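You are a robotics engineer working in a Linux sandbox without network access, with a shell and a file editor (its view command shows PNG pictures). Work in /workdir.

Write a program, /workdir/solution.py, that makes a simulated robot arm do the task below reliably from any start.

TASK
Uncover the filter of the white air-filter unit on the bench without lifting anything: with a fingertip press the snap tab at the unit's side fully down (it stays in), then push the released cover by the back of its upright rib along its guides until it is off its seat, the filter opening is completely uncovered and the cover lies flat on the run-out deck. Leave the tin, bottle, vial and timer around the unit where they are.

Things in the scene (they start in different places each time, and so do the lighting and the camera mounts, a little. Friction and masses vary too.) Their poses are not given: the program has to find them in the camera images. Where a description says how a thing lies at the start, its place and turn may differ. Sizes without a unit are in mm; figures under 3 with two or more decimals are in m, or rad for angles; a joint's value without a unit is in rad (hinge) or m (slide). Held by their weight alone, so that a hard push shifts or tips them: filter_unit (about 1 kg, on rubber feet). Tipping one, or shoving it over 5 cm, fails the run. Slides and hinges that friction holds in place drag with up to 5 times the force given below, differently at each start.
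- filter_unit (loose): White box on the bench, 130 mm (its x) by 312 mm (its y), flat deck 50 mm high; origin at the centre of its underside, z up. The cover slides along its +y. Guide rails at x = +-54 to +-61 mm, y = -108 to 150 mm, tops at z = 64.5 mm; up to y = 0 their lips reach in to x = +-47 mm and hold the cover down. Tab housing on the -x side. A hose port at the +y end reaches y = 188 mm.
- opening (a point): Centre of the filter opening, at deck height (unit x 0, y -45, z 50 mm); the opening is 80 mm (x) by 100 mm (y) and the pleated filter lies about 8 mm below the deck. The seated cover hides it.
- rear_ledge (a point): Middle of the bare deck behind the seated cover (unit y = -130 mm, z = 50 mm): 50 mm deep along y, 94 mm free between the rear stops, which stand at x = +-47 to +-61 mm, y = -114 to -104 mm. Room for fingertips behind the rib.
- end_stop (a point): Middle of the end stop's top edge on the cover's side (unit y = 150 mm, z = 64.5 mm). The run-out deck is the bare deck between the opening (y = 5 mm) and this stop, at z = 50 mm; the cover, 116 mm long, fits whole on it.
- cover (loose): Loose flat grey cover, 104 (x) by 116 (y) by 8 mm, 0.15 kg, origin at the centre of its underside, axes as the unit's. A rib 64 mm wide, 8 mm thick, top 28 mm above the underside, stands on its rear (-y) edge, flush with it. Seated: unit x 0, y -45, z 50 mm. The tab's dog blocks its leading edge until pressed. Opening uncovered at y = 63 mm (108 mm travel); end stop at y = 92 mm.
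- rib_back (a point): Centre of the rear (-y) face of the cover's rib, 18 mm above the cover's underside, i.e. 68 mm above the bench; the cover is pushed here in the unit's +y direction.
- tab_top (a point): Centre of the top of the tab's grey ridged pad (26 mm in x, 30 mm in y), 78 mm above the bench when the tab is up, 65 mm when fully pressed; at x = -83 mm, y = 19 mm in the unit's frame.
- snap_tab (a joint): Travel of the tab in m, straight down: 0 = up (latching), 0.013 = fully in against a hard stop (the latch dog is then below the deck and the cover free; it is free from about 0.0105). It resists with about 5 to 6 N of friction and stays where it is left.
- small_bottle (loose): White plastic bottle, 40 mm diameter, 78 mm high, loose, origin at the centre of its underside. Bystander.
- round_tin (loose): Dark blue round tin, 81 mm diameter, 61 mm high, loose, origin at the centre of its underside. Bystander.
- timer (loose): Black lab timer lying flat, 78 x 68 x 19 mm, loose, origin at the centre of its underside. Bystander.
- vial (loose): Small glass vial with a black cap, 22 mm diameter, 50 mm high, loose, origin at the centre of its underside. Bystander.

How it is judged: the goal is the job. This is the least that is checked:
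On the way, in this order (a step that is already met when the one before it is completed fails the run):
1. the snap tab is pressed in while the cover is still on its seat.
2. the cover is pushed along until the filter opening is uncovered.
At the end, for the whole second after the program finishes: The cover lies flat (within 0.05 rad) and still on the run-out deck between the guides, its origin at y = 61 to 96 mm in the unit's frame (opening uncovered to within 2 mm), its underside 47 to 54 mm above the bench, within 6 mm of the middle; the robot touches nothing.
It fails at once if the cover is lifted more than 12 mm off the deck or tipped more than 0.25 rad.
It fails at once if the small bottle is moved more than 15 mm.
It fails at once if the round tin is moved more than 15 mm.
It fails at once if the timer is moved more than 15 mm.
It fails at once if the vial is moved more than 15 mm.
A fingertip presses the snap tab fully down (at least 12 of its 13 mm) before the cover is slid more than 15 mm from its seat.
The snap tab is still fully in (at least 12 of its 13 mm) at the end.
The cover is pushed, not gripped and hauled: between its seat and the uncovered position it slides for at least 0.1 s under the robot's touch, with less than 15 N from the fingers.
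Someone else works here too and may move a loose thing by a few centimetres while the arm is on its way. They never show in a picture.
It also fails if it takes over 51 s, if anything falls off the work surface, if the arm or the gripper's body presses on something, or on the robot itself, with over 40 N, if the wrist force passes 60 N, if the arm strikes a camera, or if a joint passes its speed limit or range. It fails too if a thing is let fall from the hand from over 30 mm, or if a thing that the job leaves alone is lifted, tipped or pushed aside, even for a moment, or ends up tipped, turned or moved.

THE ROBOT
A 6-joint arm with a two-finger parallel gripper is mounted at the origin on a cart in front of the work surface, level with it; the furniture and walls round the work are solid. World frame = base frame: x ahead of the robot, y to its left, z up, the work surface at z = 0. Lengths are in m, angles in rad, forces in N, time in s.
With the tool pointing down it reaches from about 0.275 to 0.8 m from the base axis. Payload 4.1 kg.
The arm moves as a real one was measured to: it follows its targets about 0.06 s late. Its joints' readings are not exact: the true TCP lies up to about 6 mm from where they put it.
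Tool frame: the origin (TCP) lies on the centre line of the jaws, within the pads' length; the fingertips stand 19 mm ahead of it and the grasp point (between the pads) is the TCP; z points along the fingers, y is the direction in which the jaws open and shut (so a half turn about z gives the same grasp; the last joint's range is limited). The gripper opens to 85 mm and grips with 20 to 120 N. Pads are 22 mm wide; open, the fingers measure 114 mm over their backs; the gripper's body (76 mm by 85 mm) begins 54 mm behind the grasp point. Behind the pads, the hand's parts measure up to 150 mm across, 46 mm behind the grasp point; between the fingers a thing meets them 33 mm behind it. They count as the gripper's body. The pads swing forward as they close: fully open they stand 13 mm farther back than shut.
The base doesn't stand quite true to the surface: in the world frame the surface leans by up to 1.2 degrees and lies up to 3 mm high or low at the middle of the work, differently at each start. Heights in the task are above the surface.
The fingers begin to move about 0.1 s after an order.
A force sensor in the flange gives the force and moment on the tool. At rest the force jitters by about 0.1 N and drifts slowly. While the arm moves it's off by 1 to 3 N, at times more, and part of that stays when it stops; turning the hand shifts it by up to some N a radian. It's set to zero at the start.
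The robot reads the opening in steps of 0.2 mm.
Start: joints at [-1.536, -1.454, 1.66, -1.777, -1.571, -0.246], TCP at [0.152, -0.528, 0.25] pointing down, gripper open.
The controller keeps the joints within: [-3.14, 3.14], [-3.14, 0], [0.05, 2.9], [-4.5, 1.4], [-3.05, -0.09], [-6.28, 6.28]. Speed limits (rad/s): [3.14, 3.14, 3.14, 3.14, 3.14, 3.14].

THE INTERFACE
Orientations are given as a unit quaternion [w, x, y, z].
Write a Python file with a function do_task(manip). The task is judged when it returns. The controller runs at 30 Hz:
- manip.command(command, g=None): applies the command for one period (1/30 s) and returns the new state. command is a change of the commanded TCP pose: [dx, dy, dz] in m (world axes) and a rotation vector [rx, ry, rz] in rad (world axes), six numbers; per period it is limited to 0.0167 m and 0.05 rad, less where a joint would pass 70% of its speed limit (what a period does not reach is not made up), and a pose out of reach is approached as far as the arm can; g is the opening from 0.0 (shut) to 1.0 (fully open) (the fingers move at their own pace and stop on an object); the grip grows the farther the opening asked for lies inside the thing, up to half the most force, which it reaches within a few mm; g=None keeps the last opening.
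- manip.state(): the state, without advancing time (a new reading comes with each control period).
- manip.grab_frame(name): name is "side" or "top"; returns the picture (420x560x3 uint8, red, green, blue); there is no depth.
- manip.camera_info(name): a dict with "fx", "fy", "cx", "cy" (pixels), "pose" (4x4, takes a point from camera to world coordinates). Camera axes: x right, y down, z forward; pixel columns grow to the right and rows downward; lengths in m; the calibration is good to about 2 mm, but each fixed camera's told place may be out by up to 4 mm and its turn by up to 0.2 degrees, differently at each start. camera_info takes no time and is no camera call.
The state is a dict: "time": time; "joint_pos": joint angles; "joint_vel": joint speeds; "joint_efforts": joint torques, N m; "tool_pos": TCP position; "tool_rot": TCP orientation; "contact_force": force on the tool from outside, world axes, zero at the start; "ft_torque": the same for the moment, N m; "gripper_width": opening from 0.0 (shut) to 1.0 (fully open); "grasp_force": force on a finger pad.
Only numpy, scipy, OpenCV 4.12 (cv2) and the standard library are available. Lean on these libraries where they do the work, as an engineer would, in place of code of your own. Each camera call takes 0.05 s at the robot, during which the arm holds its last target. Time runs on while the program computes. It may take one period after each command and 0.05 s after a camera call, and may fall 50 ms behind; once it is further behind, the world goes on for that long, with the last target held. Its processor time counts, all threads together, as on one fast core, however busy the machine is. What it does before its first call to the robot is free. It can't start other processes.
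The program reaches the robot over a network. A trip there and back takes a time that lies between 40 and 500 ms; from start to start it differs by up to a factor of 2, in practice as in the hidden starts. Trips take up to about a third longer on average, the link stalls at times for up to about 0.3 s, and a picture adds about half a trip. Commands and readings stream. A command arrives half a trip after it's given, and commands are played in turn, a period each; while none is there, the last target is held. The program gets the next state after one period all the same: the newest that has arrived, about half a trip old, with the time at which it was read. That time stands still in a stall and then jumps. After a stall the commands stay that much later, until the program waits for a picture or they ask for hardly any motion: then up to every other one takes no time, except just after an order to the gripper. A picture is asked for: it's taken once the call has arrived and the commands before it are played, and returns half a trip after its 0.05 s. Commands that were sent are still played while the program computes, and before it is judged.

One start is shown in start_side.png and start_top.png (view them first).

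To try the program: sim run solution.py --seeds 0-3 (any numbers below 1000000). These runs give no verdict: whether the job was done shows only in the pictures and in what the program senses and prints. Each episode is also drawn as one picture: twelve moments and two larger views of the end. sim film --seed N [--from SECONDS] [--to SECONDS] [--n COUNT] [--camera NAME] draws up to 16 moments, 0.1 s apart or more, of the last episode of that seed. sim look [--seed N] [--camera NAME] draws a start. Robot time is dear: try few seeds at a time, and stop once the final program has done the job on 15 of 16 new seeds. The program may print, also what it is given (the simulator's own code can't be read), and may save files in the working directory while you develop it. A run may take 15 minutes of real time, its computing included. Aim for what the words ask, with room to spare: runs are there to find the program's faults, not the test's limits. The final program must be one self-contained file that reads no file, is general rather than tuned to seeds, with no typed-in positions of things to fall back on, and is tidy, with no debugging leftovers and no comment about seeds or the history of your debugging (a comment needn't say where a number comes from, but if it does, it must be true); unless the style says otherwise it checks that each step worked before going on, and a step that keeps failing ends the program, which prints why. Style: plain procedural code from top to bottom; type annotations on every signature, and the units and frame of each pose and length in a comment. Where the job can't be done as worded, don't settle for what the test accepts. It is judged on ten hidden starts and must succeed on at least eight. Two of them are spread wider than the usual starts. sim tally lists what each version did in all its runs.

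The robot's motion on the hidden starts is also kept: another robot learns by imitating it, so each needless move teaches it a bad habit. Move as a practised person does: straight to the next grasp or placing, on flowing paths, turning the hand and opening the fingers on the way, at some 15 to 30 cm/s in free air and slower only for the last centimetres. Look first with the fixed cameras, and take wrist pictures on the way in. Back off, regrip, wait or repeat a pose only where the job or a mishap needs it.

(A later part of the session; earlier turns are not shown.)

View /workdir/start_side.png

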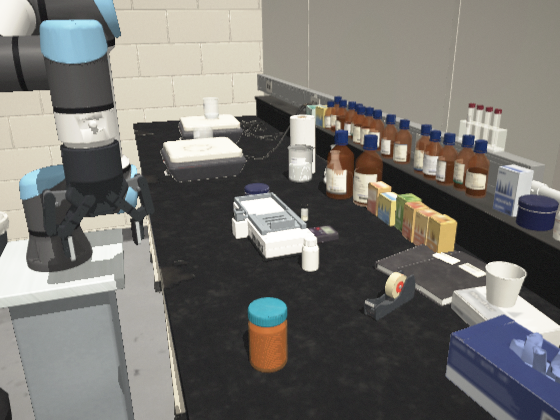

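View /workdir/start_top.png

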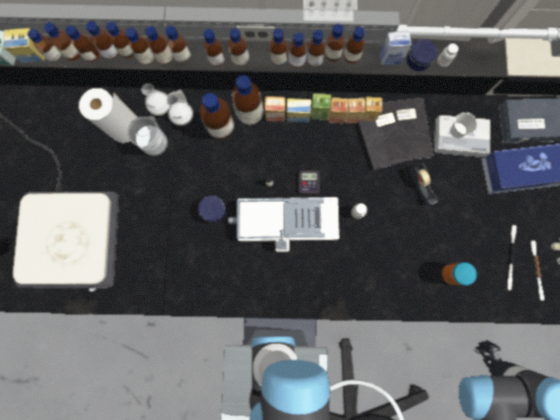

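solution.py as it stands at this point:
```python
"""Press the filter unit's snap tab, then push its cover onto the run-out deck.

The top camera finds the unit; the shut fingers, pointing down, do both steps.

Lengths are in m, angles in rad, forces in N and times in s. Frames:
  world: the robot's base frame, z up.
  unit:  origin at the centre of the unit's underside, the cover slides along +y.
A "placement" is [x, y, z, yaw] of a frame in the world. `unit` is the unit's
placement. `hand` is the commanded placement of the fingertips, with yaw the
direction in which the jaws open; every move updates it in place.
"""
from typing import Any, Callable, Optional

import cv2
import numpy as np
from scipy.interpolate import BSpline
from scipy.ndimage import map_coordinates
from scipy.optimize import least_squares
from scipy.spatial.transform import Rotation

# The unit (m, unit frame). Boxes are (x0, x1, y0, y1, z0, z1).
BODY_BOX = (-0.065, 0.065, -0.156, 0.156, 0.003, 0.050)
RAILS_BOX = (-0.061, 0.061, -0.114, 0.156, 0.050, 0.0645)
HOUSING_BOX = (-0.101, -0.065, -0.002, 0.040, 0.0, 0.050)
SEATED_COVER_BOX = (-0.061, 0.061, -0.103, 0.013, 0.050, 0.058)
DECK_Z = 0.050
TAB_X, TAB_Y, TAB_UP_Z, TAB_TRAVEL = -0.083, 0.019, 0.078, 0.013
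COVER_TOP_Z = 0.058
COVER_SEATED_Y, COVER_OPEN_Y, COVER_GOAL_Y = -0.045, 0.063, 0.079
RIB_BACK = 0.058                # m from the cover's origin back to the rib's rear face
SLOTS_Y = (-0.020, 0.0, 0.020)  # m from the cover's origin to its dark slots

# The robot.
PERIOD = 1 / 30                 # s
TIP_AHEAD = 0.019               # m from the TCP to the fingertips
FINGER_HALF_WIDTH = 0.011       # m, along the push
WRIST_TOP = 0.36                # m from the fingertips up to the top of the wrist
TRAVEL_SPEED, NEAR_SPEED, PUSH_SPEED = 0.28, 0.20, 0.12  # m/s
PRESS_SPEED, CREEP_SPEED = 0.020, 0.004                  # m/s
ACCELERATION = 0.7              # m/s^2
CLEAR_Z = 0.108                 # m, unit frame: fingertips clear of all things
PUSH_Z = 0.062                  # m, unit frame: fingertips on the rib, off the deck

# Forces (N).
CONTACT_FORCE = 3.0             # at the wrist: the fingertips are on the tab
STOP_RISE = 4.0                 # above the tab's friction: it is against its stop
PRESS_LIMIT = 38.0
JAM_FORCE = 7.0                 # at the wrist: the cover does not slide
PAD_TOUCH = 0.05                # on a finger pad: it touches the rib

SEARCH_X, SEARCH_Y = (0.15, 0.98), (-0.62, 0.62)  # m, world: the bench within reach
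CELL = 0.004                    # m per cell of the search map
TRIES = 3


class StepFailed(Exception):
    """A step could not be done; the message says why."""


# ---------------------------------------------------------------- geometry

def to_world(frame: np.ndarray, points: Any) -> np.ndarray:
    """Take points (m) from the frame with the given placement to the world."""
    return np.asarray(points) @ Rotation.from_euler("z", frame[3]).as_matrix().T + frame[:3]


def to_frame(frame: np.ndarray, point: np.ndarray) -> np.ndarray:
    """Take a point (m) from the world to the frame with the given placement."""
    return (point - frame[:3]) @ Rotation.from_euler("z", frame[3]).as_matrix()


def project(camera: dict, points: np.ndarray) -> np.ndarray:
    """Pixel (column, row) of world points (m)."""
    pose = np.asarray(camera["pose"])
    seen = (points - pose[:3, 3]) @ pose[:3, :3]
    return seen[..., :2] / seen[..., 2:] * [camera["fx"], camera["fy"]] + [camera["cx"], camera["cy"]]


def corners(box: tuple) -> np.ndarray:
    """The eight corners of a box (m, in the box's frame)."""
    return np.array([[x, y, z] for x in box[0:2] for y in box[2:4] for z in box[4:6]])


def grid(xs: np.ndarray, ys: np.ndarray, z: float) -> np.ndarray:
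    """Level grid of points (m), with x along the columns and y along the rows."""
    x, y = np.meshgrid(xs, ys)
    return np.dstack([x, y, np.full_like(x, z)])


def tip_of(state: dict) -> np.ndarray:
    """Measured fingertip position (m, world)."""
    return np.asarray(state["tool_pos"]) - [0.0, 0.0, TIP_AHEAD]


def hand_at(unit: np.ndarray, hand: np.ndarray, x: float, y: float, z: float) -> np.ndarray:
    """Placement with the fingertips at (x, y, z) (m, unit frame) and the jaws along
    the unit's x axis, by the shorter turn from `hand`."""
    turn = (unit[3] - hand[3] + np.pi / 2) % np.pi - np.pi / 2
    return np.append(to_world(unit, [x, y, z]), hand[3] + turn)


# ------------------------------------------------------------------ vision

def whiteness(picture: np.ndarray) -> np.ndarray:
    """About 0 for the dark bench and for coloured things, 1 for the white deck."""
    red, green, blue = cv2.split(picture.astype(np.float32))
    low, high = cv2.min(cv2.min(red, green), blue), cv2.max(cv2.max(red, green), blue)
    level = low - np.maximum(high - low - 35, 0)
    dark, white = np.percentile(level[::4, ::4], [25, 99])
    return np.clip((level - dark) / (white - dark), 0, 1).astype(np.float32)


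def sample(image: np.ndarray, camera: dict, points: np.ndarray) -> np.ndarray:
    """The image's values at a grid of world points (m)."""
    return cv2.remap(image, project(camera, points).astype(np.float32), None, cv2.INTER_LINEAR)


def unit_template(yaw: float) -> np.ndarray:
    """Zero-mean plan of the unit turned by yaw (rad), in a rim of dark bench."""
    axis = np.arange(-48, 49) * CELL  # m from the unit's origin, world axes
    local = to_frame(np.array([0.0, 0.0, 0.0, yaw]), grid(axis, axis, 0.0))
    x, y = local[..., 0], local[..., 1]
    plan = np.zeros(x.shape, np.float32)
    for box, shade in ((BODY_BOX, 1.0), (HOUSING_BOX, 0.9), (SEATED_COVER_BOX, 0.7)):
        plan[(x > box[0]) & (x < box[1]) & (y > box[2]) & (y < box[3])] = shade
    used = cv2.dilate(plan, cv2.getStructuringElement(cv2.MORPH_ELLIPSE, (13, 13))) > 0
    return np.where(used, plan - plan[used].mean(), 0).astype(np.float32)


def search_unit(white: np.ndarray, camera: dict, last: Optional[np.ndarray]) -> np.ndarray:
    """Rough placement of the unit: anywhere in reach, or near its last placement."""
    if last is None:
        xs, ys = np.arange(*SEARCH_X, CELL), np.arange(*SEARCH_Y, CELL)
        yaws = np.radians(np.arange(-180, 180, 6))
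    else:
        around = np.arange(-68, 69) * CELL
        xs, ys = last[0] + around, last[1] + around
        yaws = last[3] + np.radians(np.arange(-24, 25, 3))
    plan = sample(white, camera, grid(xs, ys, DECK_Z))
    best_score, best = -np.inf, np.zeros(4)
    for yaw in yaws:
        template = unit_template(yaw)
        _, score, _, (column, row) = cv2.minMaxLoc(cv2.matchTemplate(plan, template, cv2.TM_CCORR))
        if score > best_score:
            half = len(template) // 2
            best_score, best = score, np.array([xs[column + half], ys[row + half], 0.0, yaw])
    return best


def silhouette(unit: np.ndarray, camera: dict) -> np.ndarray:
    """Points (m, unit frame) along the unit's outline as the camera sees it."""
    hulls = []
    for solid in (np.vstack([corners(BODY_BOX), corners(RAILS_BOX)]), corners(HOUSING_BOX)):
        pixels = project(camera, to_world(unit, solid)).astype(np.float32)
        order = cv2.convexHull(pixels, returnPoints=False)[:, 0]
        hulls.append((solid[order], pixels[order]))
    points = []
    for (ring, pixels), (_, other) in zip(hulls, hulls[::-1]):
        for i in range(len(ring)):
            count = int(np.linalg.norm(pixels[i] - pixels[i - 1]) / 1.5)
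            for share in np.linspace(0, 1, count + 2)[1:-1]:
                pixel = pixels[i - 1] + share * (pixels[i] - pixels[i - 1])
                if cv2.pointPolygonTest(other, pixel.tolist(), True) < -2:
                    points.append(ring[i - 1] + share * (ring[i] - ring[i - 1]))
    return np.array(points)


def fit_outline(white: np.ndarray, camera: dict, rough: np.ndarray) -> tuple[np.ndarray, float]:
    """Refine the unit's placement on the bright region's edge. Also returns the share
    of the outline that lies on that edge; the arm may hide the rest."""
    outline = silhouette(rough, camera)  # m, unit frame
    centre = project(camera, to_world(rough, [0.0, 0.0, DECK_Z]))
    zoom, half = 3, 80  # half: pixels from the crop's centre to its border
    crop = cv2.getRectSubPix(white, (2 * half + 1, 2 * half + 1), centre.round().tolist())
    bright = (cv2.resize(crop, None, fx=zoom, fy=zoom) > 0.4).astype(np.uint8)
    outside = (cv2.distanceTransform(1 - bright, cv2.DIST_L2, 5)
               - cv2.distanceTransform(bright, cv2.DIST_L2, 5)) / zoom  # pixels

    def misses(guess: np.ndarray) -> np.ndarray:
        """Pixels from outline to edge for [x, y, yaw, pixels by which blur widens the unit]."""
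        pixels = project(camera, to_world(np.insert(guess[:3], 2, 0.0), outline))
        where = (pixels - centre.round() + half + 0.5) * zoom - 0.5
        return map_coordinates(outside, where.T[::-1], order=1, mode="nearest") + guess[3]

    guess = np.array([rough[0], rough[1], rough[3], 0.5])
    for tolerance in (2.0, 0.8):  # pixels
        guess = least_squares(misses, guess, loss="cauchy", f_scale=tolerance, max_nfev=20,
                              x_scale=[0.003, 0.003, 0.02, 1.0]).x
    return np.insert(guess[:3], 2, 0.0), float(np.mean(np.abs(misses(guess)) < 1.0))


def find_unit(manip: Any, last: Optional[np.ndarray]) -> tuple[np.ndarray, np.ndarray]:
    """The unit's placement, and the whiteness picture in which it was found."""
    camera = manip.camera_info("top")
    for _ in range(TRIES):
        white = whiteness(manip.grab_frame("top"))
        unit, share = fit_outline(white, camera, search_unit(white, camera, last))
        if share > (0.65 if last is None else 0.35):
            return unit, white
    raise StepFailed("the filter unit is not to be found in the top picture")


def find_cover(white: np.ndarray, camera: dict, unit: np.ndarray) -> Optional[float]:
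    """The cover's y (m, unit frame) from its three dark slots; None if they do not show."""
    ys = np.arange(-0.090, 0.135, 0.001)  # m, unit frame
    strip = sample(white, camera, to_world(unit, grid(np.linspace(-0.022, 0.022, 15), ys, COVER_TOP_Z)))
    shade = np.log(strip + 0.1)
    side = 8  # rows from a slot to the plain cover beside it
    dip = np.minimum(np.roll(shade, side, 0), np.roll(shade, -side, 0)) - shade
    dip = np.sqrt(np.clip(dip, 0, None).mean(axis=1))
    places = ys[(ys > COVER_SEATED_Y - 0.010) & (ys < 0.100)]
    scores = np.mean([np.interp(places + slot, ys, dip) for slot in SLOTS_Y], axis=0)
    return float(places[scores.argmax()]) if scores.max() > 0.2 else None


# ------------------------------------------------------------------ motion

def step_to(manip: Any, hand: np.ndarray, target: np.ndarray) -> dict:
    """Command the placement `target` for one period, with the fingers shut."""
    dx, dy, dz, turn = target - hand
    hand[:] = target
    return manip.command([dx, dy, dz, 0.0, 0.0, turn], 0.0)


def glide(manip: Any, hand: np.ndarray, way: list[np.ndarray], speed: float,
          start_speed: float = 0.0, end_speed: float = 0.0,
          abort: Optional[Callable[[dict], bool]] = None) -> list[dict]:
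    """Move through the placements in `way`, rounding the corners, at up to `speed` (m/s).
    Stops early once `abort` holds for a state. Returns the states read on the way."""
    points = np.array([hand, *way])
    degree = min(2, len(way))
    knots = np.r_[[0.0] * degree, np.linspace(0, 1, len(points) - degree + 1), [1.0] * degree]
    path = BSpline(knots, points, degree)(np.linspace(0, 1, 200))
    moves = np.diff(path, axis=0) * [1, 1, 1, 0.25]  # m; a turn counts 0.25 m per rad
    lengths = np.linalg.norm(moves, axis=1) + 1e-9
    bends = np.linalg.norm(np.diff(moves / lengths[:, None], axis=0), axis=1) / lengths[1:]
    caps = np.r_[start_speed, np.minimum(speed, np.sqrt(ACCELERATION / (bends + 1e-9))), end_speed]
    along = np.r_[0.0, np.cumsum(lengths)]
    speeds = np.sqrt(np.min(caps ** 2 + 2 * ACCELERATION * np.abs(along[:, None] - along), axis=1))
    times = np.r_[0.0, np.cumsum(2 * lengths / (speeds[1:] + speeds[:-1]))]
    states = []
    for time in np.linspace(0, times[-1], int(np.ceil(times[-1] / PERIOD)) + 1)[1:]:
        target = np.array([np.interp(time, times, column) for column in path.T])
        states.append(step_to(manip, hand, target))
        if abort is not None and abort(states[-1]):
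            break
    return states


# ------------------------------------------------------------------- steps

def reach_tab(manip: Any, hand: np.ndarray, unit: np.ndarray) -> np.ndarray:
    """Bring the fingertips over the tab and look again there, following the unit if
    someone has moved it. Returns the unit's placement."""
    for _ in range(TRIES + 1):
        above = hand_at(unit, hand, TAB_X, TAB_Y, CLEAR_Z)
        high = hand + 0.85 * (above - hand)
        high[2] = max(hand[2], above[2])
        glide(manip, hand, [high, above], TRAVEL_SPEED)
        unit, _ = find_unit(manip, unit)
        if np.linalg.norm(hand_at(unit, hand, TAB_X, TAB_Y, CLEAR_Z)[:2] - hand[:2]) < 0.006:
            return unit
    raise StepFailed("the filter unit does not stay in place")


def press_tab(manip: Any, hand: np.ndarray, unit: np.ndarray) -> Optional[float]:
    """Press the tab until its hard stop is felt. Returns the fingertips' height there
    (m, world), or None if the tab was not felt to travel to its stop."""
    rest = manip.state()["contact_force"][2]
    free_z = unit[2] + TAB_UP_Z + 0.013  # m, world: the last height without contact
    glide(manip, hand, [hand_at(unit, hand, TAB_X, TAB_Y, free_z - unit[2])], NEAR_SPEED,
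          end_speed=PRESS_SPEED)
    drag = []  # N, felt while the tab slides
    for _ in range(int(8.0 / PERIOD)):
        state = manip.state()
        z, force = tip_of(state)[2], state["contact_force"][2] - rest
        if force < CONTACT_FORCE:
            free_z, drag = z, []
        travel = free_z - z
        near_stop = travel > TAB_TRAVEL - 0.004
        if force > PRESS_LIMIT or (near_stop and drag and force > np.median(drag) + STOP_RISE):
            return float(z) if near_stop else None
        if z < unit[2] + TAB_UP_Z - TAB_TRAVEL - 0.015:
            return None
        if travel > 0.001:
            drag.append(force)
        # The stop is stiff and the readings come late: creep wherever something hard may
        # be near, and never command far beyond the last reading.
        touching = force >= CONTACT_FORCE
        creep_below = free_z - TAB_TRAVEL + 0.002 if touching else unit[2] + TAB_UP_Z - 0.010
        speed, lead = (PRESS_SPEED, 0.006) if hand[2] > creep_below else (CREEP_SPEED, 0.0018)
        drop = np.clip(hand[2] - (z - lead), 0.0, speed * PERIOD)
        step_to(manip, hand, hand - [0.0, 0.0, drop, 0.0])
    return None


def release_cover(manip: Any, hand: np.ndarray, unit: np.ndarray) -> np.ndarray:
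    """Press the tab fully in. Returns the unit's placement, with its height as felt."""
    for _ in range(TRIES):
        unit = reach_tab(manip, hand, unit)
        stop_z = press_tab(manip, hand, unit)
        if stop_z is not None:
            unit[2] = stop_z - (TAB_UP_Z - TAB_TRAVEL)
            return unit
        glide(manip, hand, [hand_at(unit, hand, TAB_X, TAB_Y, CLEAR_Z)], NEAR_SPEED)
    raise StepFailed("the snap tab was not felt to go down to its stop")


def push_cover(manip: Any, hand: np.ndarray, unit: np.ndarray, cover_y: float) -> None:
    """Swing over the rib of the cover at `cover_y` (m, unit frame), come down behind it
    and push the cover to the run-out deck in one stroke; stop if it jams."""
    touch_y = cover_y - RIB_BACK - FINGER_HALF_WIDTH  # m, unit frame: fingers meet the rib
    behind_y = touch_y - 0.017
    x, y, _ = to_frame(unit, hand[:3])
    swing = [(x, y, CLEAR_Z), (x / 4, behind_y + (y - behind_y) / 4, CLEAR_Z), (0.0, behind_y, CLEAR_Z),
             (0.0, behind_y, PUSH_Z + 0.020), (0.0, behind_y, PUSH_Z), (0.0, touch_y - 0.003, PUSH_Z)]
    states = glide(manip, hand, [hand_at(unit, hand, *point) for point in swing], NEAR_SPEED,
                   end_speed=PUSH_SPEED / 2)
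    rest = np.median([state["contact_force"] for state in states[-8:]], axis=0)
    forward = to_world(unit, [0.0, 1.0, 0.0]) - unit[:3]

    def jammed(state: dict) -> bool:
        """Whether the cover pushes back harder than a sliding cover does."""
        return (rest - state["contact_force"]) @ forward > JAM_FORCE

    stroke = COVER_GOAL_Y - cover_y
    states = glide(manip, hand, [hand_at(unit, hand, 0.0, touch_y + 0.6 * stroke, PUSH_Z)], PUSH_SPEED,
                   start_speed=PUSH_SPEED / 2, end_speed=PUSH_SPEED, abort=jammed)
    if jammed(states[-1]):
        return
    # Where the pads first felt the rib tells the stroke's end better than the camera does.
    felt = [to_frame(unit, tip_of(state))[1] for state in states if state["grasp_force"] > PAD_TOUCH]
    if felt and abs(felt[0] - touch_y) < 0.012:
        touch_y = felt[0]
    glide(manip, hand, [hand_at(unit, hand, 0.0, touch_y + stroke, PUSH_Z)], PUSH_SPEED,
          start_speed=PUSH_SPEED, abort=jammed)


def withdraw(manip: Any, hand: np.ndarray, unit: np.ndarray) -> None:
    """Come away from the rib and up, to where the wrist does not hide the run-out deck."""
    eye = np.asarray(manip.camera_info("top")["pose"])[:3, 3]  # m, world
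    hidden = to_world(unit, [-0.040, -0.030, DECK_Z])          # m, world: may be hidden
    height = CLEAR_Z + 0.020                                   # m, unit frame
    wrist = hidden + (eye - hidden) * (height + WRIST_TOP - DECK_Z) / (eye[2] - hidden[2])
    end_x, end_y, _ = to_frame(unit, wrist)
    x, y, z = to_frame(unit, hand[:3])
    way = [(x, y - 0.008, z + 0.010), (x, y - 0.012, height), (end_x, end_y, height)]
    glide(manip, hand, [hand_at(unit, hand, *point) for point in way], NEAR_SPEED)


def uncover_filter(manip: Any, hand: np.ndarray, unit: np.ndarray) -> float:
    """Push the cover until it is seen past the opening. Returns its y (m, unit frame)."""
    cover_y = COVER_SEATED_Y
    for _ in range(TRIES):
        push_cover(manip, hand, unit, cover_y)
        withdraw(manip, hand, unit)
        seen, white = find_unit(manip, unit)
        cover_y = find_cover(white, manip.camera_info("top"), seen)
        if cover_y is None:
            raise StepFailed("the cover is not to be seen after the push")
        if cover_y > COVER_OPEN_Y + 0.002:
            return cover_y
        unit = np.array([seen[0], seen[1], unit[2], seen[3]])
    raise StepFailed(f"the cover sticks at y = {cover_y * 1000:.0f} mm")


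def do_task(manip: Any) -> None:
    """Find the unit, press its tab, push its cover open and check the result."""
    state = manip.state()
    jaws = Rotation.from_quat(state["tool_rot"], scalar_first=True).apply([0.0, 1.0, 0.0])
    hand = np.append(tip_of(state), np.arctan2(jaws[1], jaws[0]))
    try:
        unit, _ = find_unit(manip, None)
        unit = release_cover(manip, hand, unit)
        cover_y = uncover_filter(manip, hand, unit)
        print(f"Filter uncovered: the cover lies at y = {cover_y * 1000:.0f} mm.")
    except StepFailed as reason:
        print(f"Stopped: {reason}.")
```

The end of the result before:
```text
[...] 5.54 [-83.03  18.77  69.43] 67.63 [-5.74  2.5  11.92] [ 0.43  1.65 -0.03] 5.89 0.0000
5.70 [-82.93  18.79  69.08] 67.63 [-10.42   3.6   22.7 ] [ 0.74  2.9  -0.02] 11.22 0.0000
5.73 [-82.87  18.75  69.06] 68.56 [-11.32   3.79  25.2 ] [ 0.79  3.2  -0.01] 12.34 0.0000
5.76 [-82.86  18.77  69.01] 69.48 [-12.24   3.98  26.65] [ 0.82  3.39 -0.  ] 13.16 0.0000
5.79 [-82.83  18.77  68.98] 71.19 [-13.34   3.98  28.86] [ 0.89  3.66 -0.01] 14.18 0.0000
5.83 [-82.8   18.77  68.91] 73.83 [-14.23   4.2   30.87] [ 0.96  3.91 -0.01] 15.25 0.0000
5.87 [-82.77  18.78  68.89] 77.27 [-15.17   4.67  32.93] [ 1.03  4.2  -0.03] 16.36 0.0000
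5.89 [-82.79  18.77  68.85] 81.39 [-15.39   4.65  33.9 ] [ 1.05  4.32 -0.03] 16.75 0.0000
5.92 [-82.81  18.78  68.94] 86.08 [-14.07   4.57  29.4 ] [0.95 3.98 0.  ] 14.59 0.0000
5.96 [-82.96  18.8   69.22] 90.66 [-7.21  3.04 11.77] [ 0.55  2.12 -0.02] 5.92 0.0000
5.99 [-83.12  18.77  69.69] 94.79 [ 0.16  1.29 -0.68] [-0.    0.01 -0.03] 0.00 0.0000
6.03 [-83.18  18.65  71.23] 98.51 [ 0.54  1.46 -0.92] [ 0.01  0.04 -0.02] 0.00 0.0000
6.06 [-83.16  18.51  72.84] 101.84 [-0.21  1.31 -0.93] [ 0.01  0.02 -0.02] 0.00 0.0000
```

```bash
cd /workdir; cat solution.py > probe.py; cat >> probe.py <<'E'

def do_task(manip):
    state = manip.state()
    jaws = Rotation.from_quat(state["tool_rot"], scalar_first=True).apply([0.0, 1.0, 0.0])
    hand = np.append(tip_of(state), np.arctan2(jaws[1], jaws[0]))
    unit,_=find_unit(manip,None); unit=release_cover(manip,hand,unit); print('stop',unit[2]+.065)
    def touch(x,y,z):
        a,b,_=to_frame(unit,hand[:3])
        glide(manip,hand,[hand_at(unit,hand,a,b,.09)],.2); glide(manip,hand,[hand_at(unit,hand,x,y,.09)],.2); glide(manip,hand,[hand_at(unit,hand,x,y,z+.005)],.1)
        for k in range(200):
            s=step_to(manip,hand,hand-[0,0,.003/30,0])
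            if s['grasp_force']>1: return (tip_of(s)[2]-unit[2])*1e3
    P=[(-.025,.055),(.025,.055),(-.025,.12)]; Z=[touch(x,y,.05) for x,y in P]
    c=np.linalg.solve([[x,y,1] for x,y in P],Z); t=touch(-.083,.019,.065)
    print(Z,'tab top',t,'above deck plane',t-c@[-.083,.019,1],'slopes deg',np.degrees(c[:2]/1e3))
    glide(manip,hand,[hand+[0,0,.03,0]],.2)
E
sim run probe.py --seeds 9,12
cat > res.py <<'E'
import pickle,glob,numpy as np,cv2,solution as S
T=[]
for f in ['0.3340','0.3576','0.3511']:
    log,fr,end=pickle.load(open(f'runs/{f}.pk','rb')); d=fr[0]
    w=S.whiteness(d['top']); c=d['top_i']; u,sh=S.fit_outline(w,c,S.search_unit(w,c,None))
    a,b=S.project(c,S.to_world(u,[0,0,.05])).astype(int)
    o=cv2.resize(w[b-45:b+45,a-70:a+70],None,fx=5,fy=5); o=np.dstack([o,o,np.where(o>.4,o,o*.3)])*255
    for q in S.project(c,S.to_world(u,S.silhouette(u,c))): cv2.circle(o,tuple(((q-[a-70,b-45])*5+2).round().astype(int)),1,(0,0,255),-1)
    T.append(o)
cv2.imwrite('v.png',np.vstack(T))
E
python3 res.py
```

View /workdir/v.png

```text
seed 9: ran (22.22 s, 0.06 s of it while the program computed)
  peaks (forces smoothed over 0.04 s; joint_speed as a share of its limit): {'wrist_N': 23.34, 'joint_speed': 0.21}
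  printed:
    stop 0.06611417641925035
    [np.float64(49.340330131094), np.float64(48.743832774770915), np.float64(49.05496252164325)] tab top 65.25240415574291 above deck plane 15.062087338387556 slopes deg [-0.68353562 -0.25154399]
seed 12: ran (20.52 s, 0.05 s of it while the program computed)
  peaks (forces smoothed over 0.04 s; joint_speed as a share of its limit): {'wrist_N': 25.37, 'joint_speed': 0.31}
  printed:
    stop 0.06378053133579516
    [np.float64(51.0063740609181), np.float64(51.87156294060913), np.float64(50.63473212081575)] tab top 65.1639013260225 above deck plane 14.955313906412378 slopes deg [ 0.99143343 -0.32759253]
seed 9 drawn, picture: /workdir/pics/film_15_9.png
seed 12 drawn, picture: /workdir/pics/film_15_12.png
2 run
[ WARN:0@1.480] global loadsave.cpp:1063 imwrite_ Unsupported depth image for selected encoder is fallbacked to CV_8U.
```

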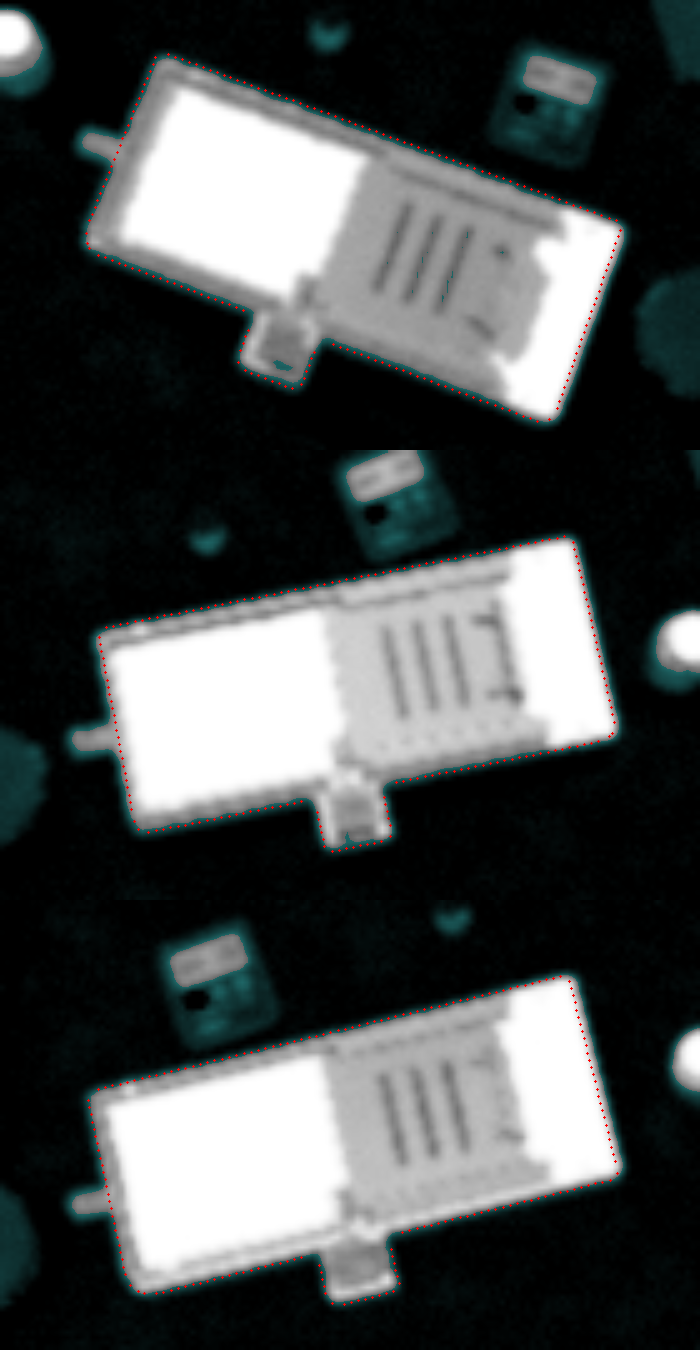

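```bash
cd /workdir; python3 - <<'E'
s=open('solution.py').read()
def rep(a,b):
    global s
    assert s.count(a)==1,a
    s=s.replace(a,b)
rep("-0.045, 0.063, 0.079","-0.045, 0.063, 0.077")
rep("FINGER_HALF_WIDTH = 0.011       # m, along the push","FINGER_FRONT = 0.009            # m from the fingers' centre line to where they meet the rib")
rep("RIB_BACK - FINGER_HALF_WIDTH","RIB_BACK - FINGER_FRONT")
rep("behind_y = touch_y - 0.017","behind_y = touch_y - 0.018                   # m, unit frame: fingers come down")
rep("PRESS_SPEED, CREEP_SPEED = 0.020, 0.004                  # m/s","MEET_SPEED, PRESS_SPEED, CREEP_SPEED = 0.06, 0.020, 0.005  # m/s")
rep("0.28, 0.20, 0.12  # m/s","0.28, 0.20, 0.12    # m/s")
rep("for tolerance in (2.0, 0.8)","for tolerance in (2.5, 1.3)")
rep("0.65 if last is None","0.55 if last is None")
rep("- hand[:2]) < 0.006","- hand[:2]) < 0.008")
rep("abort: Optional[Callable[[dict], bool]]","abort: Optional[Callable[[list[dict]], bool]]")
rep("Stops early once `abort` holds for a state. Returns the states read on the way.","Returns the states read on the way, and stops early once `abort` holds for them.")
rep("abort(states[-1])","abort(states)")
a=s.index("        state = manip.state()\n        z, force"); b=s.index("        drop = np.clip")
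s=s[:a]+'''        state = manip.state()
        z, force = tip_of(state)[2], state["contact_force"][2] - rest  # m, world; N
        if force < CONTACT_FORCE:
            free_z, drag = z, []
        travel = free_z - z  # m; the tab may start a little way in
        well_in = travel > TAB_TRAVEL / 2
        if force > PRESS_LIMIT or (well_in and drag and force > np.median(drag) + STOP_RISE):
            return float(z) if well_in else None
        if z < unit[2] + DECK_Z:
            return None
        if travel > 0.0015:
            drag.append(force)
        # The stop is stiff and the readings come late: creep wherever something hard may
        # be near, and never command more than `lead` (m) beyond the last reading.
        creep_below = (free_z if drag else unit[2] + TAB_UP_Z) - 0.010  # m, world
        speed, lead = (PRESS_SPEED, 0.006) if hand[2] > creep_below else (CREEP_SPEED, 0.002)
'''+s[b:]
a=s.index("    swing = [");b=s.index("    # Where the pads first")
s=s[:a]+'''    swing = [(x, y, CLEAR_Z), (x / 4, behind_y + (y - behind_y) / 4, CLEAR_Z), (0.0, behind_y, CLEAR_Z),
             (0.0, behind_y, PUSH_Z + 0.020), (0.0, behind_y, PUSH_Z), (0.0, behind_y + 0.010, PUSH_Z)]
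    states = glide(manip, hand, [hand_at(unit, hand, *point) for point in swing], NEAR_SPEED,
                   end_speed=MEET_SPEED)
    rest = np.median([state["contact_force"] for state in states[-8:]], axis=0)
    forward = to_world(unit, [0.0, 1.0, 0.0]) - unit[:3]

    def jammed(readings: list[dict]) -> bool:
        """Whether the cover keeps pushing back harder than a sliding cover does."""
        forces = [(rest - state["contact_force"]) @ forward for state in readings[-3:]]
        return len(forces) == 3 and min(forces) > JAM_FORCE

    stroke = COVER_GOAL_Y - cover_y  # m
    states = glide(manip, hand, [hand_at(unit, hand, 0.0, touch_y + 0.008, PUSH_Z)], MEET_SPEED,
                   start_speed=MEET_SPEED, end_speed=MEET_SPEED)
    states += glide(manip, hand, [hand_at(unit, hand, 0.0, touch_y + 0.7 * stroke, PUSH_Z)], PUSH_SPEED,
                    start_speed=MEET_SPEED, end_speed=PUSH_SPEED, abort=jammed)
    if jammed(states):
        return
'''+s[b:]
rep("    x, y, _ = to_frame(unit, hand[:3])\n","    x, y, _ = to_frame(unit, hand[:3])           # m, unit frame, as is the swing\n")
rep("touch_y = cover_y - RIB_BACK - FINGER_FRONT  #","touch_y = cover_y - RIB_BACK - FINGER_FRONT  #")
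rep("    x, y, z = to_frame(unit, hand[:3])\n","    x, y, z = to_frame(unit, hand[:3])  # m, unit frame, as is the way\n")
open('solution.py','w').write(s)
E
cat solution.py wrap.txt > dev.py; sim run dev.py --seeds 11,13-19 | grep -v "drawn\|printed"; python3 rep.py 8
```

View /workdir/v.png

```text
seed 11: ran (12.64 s, 0.26 s of it while the program computed)
  peaks (forces smoothed over 0.04 s; joint_speed as a share of its limit): {'wrist_N': 28.49, 'joint_speed': 0.28}
    Filter uncovered: the cover lies at y = 77 mm.
    0.3340 t 10.8667
seed 13: ran (12.18 s, 0.35 s of it while the program computed)
  peaks (forces smoothed over 0.04 s; joint_speed as a share of its limit): {'wrist_N': 18.29, 'joint_speed': 0.29}
    Filter uncovered: the cover lies at y = 80 mm.
    0.3823 t 10.5917
seed 14: ran (11.12 s, 0.32 s of it while the program computed)
  peaks (forces smoothed over 0.04 s; joint_speed as a share of its limit): {'wrist_N': 28.35, 'joint_speed': 0.19}
    Filter uncovered: the cover lies at y = 82 mm.
    0.3300 t 9.4333
seed 15: ran (12.97 s, 0.32 s of it while the program computed)
  peaks (forces smoothed over 0.04 s; joint_speed as a share of its limit): {'wrist_N': 29.04, 'joint_speed': 0.34}
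    Filter uncovered: the cover lies at y = 77 mm.
    0.3401 t 11.2167
seed 16: ran (11.87 s, 0.3 s of it while the program computed)
  peaks (forces smoothed over 0.04 s; joint_speed as a share of its limit): {'wrist_N': 20.02, 'joint_speed': 0.26}
    Filter uncovered: the cover lies at y = 80 mm.
    0.3458 t 10.1833
seed 17: ran (11.77 s, 0.33 s of it while the program computed)
  peaks (forces smoothed over 0.04 s; joint_speed as a share of its limit): {'wrist_N': 22.42, 'joint_speed': 0.28}
    Filter uncovered: the cover lies at y = 82 mm.
    0.3583 t 10.05
seed 18: ran (12.84 s, 0.69 s of it while the program computed)
  peaks (forces smoothed over 0.04 s; joint_speed as a share of its limit): {'wrist_N': 24.03, 'joint_speed': 0.3}
    Filter uncovered: the cover lies at y = 78 mm.
    0.3134 t 11.1833
seed 19: ran (12.52 s, 0.23 s of it while the program computed)
  peaks (forces smoothed over 0.04 s; joint_speed as a share of its limit): {'wrist_N': 20.76, 'joint_speed': 0.33}
    Filter uncovered: the cover lies at y = 79 mm.
    0.3308 t 10.825
8 run
runs/0.3300.pk
   t=0.1 [ 483.5 -154.4    0.   279.9] share 0.93 cover -44
   t=2.6 [ 1.2 -2.3  0.  -2.8] share 0.63 cover -42
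   t=9.4 [ 0.5 -0.5  0.  -3.8] share 0.63 cover 82
   t=-1.0 [0.  0.1 0.  0.2] share 0.63 cover 82
   press t 3.9-5.2 z0 77.9 slide 12.8 total 13.6 drag 11.1 peakFz 28.5
   push t 7.1-8.3 y -110.4..11.6 z 61.9 pad max 0.46 min 0.04 Fxy spread 3.2
runs/0.3823.pk
   t=0.1 [ 586.4  151.9    0.  -182.7] share 0.94 cover -45
   t=3.8 [-0.1 -0.3  0.   1. ] share 0.75 cover -45
   t=10.5 [0.1 0.1 0.  0.5] share 0.84 cover 80
   t=-1.0 [ 0.   0.2  0.  -1.2] share 0.83 cover 80
   press t 4.9-6.0 z0 79.3 slide 10.9 total 11.8 drag 7.0 peakFz 17.8
   push t 8.0-9.1 y -109.1..12.7 z 65.2 pad max 0.21 min 0.07 Fxy spread 2.7
runs/0.3340.pk
   t=0.1 [ 603.4  -95.6    0.  -356.2] share 0.81 cover -45
   t=3.2 [-0.9 -2.7  0.   0.8] share 0.71 cover -42
   t=10.8 [ 0.8  2.7  0.  -4.4] share 0.72 cover 77
   t=-1.0 [ 0.  -0.1  0.  -0.1] share 0.72 cover 77
   press t 5.0-6.4 z0 74.6 slide 11.6 total 12.4 drag 12.0 peakFz 27.4
   push t 8.3-9.5 y -106.9..15.0 z 59.8 pad max 1.37 min 0.10 Fxy spread 2.9
runs/0.3401.pk
   t=0.2 [ 497.2  161.6    0.  -345.1] share 0.91 cover -46
   t=3.9 [ 0.8 -0.3  0.  -5.4] share 0.74 cover -46
   t=11.1 [-0.6 -0.4  0.  10. ] share 0.83 cover 77
   t=-1.0 [-0.   0.   0.   0.3] share 0.83 cover 77
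   press t 5.2-6.5 z0 78.1 slide 11.2 total 12.1 drag 12.1 peakFz 28.4
   push t 8.4-9.7 y -114.0..7.9 z 63.6 pad max 0.32 min 0.18 Fxy spread 3.0
runs/0.3458.pk
   t=0.1 [ 593.6   -8.8    0.  -112.7] share 0.82 cover -44
   t=3.3 [-0.1 -0.6  0.   0.7] share 0.66 cover -44
   t=10.1 [-0.5  0.5  0.  -1.7] share 0.80 cover 80
   t=-1.0 [-0.   0.1  0.   0.6] share 0.80 cover 80
   press t 4.4-5.6 z0 80.4 slide 11.9 total 12.8 drag 7.6 peakFz 20.7
   push t 7.5-8.8 y -104.3..17.7 z 65.3 pad max 0.52 min 0.00 Fxy spread 4.6
runs/0.3583.pk
   t=0.1 [ 533.1  -16.2    0.  -102.9] share 0.90 cover -45
   t=3.2 [-0.4  0.5  0.   1.5] share 0.78 cover -45
   t=10.0 [-0.1 -0.5  0.  -0.2] share 0.82 cover 82
   t=-1.0 [ 0.   0.1  0.  -0.1] share 0.81 cover 82
   press t 4.5-5.6 z0 78.7 slide 11.2 total 12.2 drag 7.4 peakFz 21.9
   push t 7.6-8.8 y -107.4..14.4 z 64.4 pad max 0.27 min 0.12 Fxy spread 2.8
runs/0.3134.pk
   t=0.1 [ 564.8   73.     0.  -316.8] share 0.93 cover -44
   t=4.1 [0.6 0.9 0.  9.6] share 0.70 cover -45
   t=11.1 [-0.5 -0.9  0.  -8.5] share 0.82 cover 78
   t=-1.0 [0.  0.2 0.  0.2] share 0.83 cover 78
   press t 5.3-6.7 z0 79.7 slide 12.5 total 13.5 drag 11.9 peakFz 24.7
   push t 8.5-9.7 y -114.1..7.8 z 63.9 pad max 0.40 min 0.04 Fxy spread 3.9
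runs/0.3308.pk
   t=0.2 [ 508.9  158.6    0.  -332.2] share 0.93 cover -45
   t=4.1 [ 1.5 -0.9  0.   0.3] share 0.65 cover -45
   t=10.8 [-1.3  0.4  0.   1.6] share 0.85 cover 79
   t=-1.0 [-0.   0.1  0.   0.3] share 0.84 cover 79
   press t 5.2-6.4 z0 79.0 slide 11.6 total 12.9 drag 8.7 peakFz 20.7
   push t 8.2-9.4 y -115.5..6.4 z 63.8 pad max 0.40 min 0.23 Fxy spread 2.3
```

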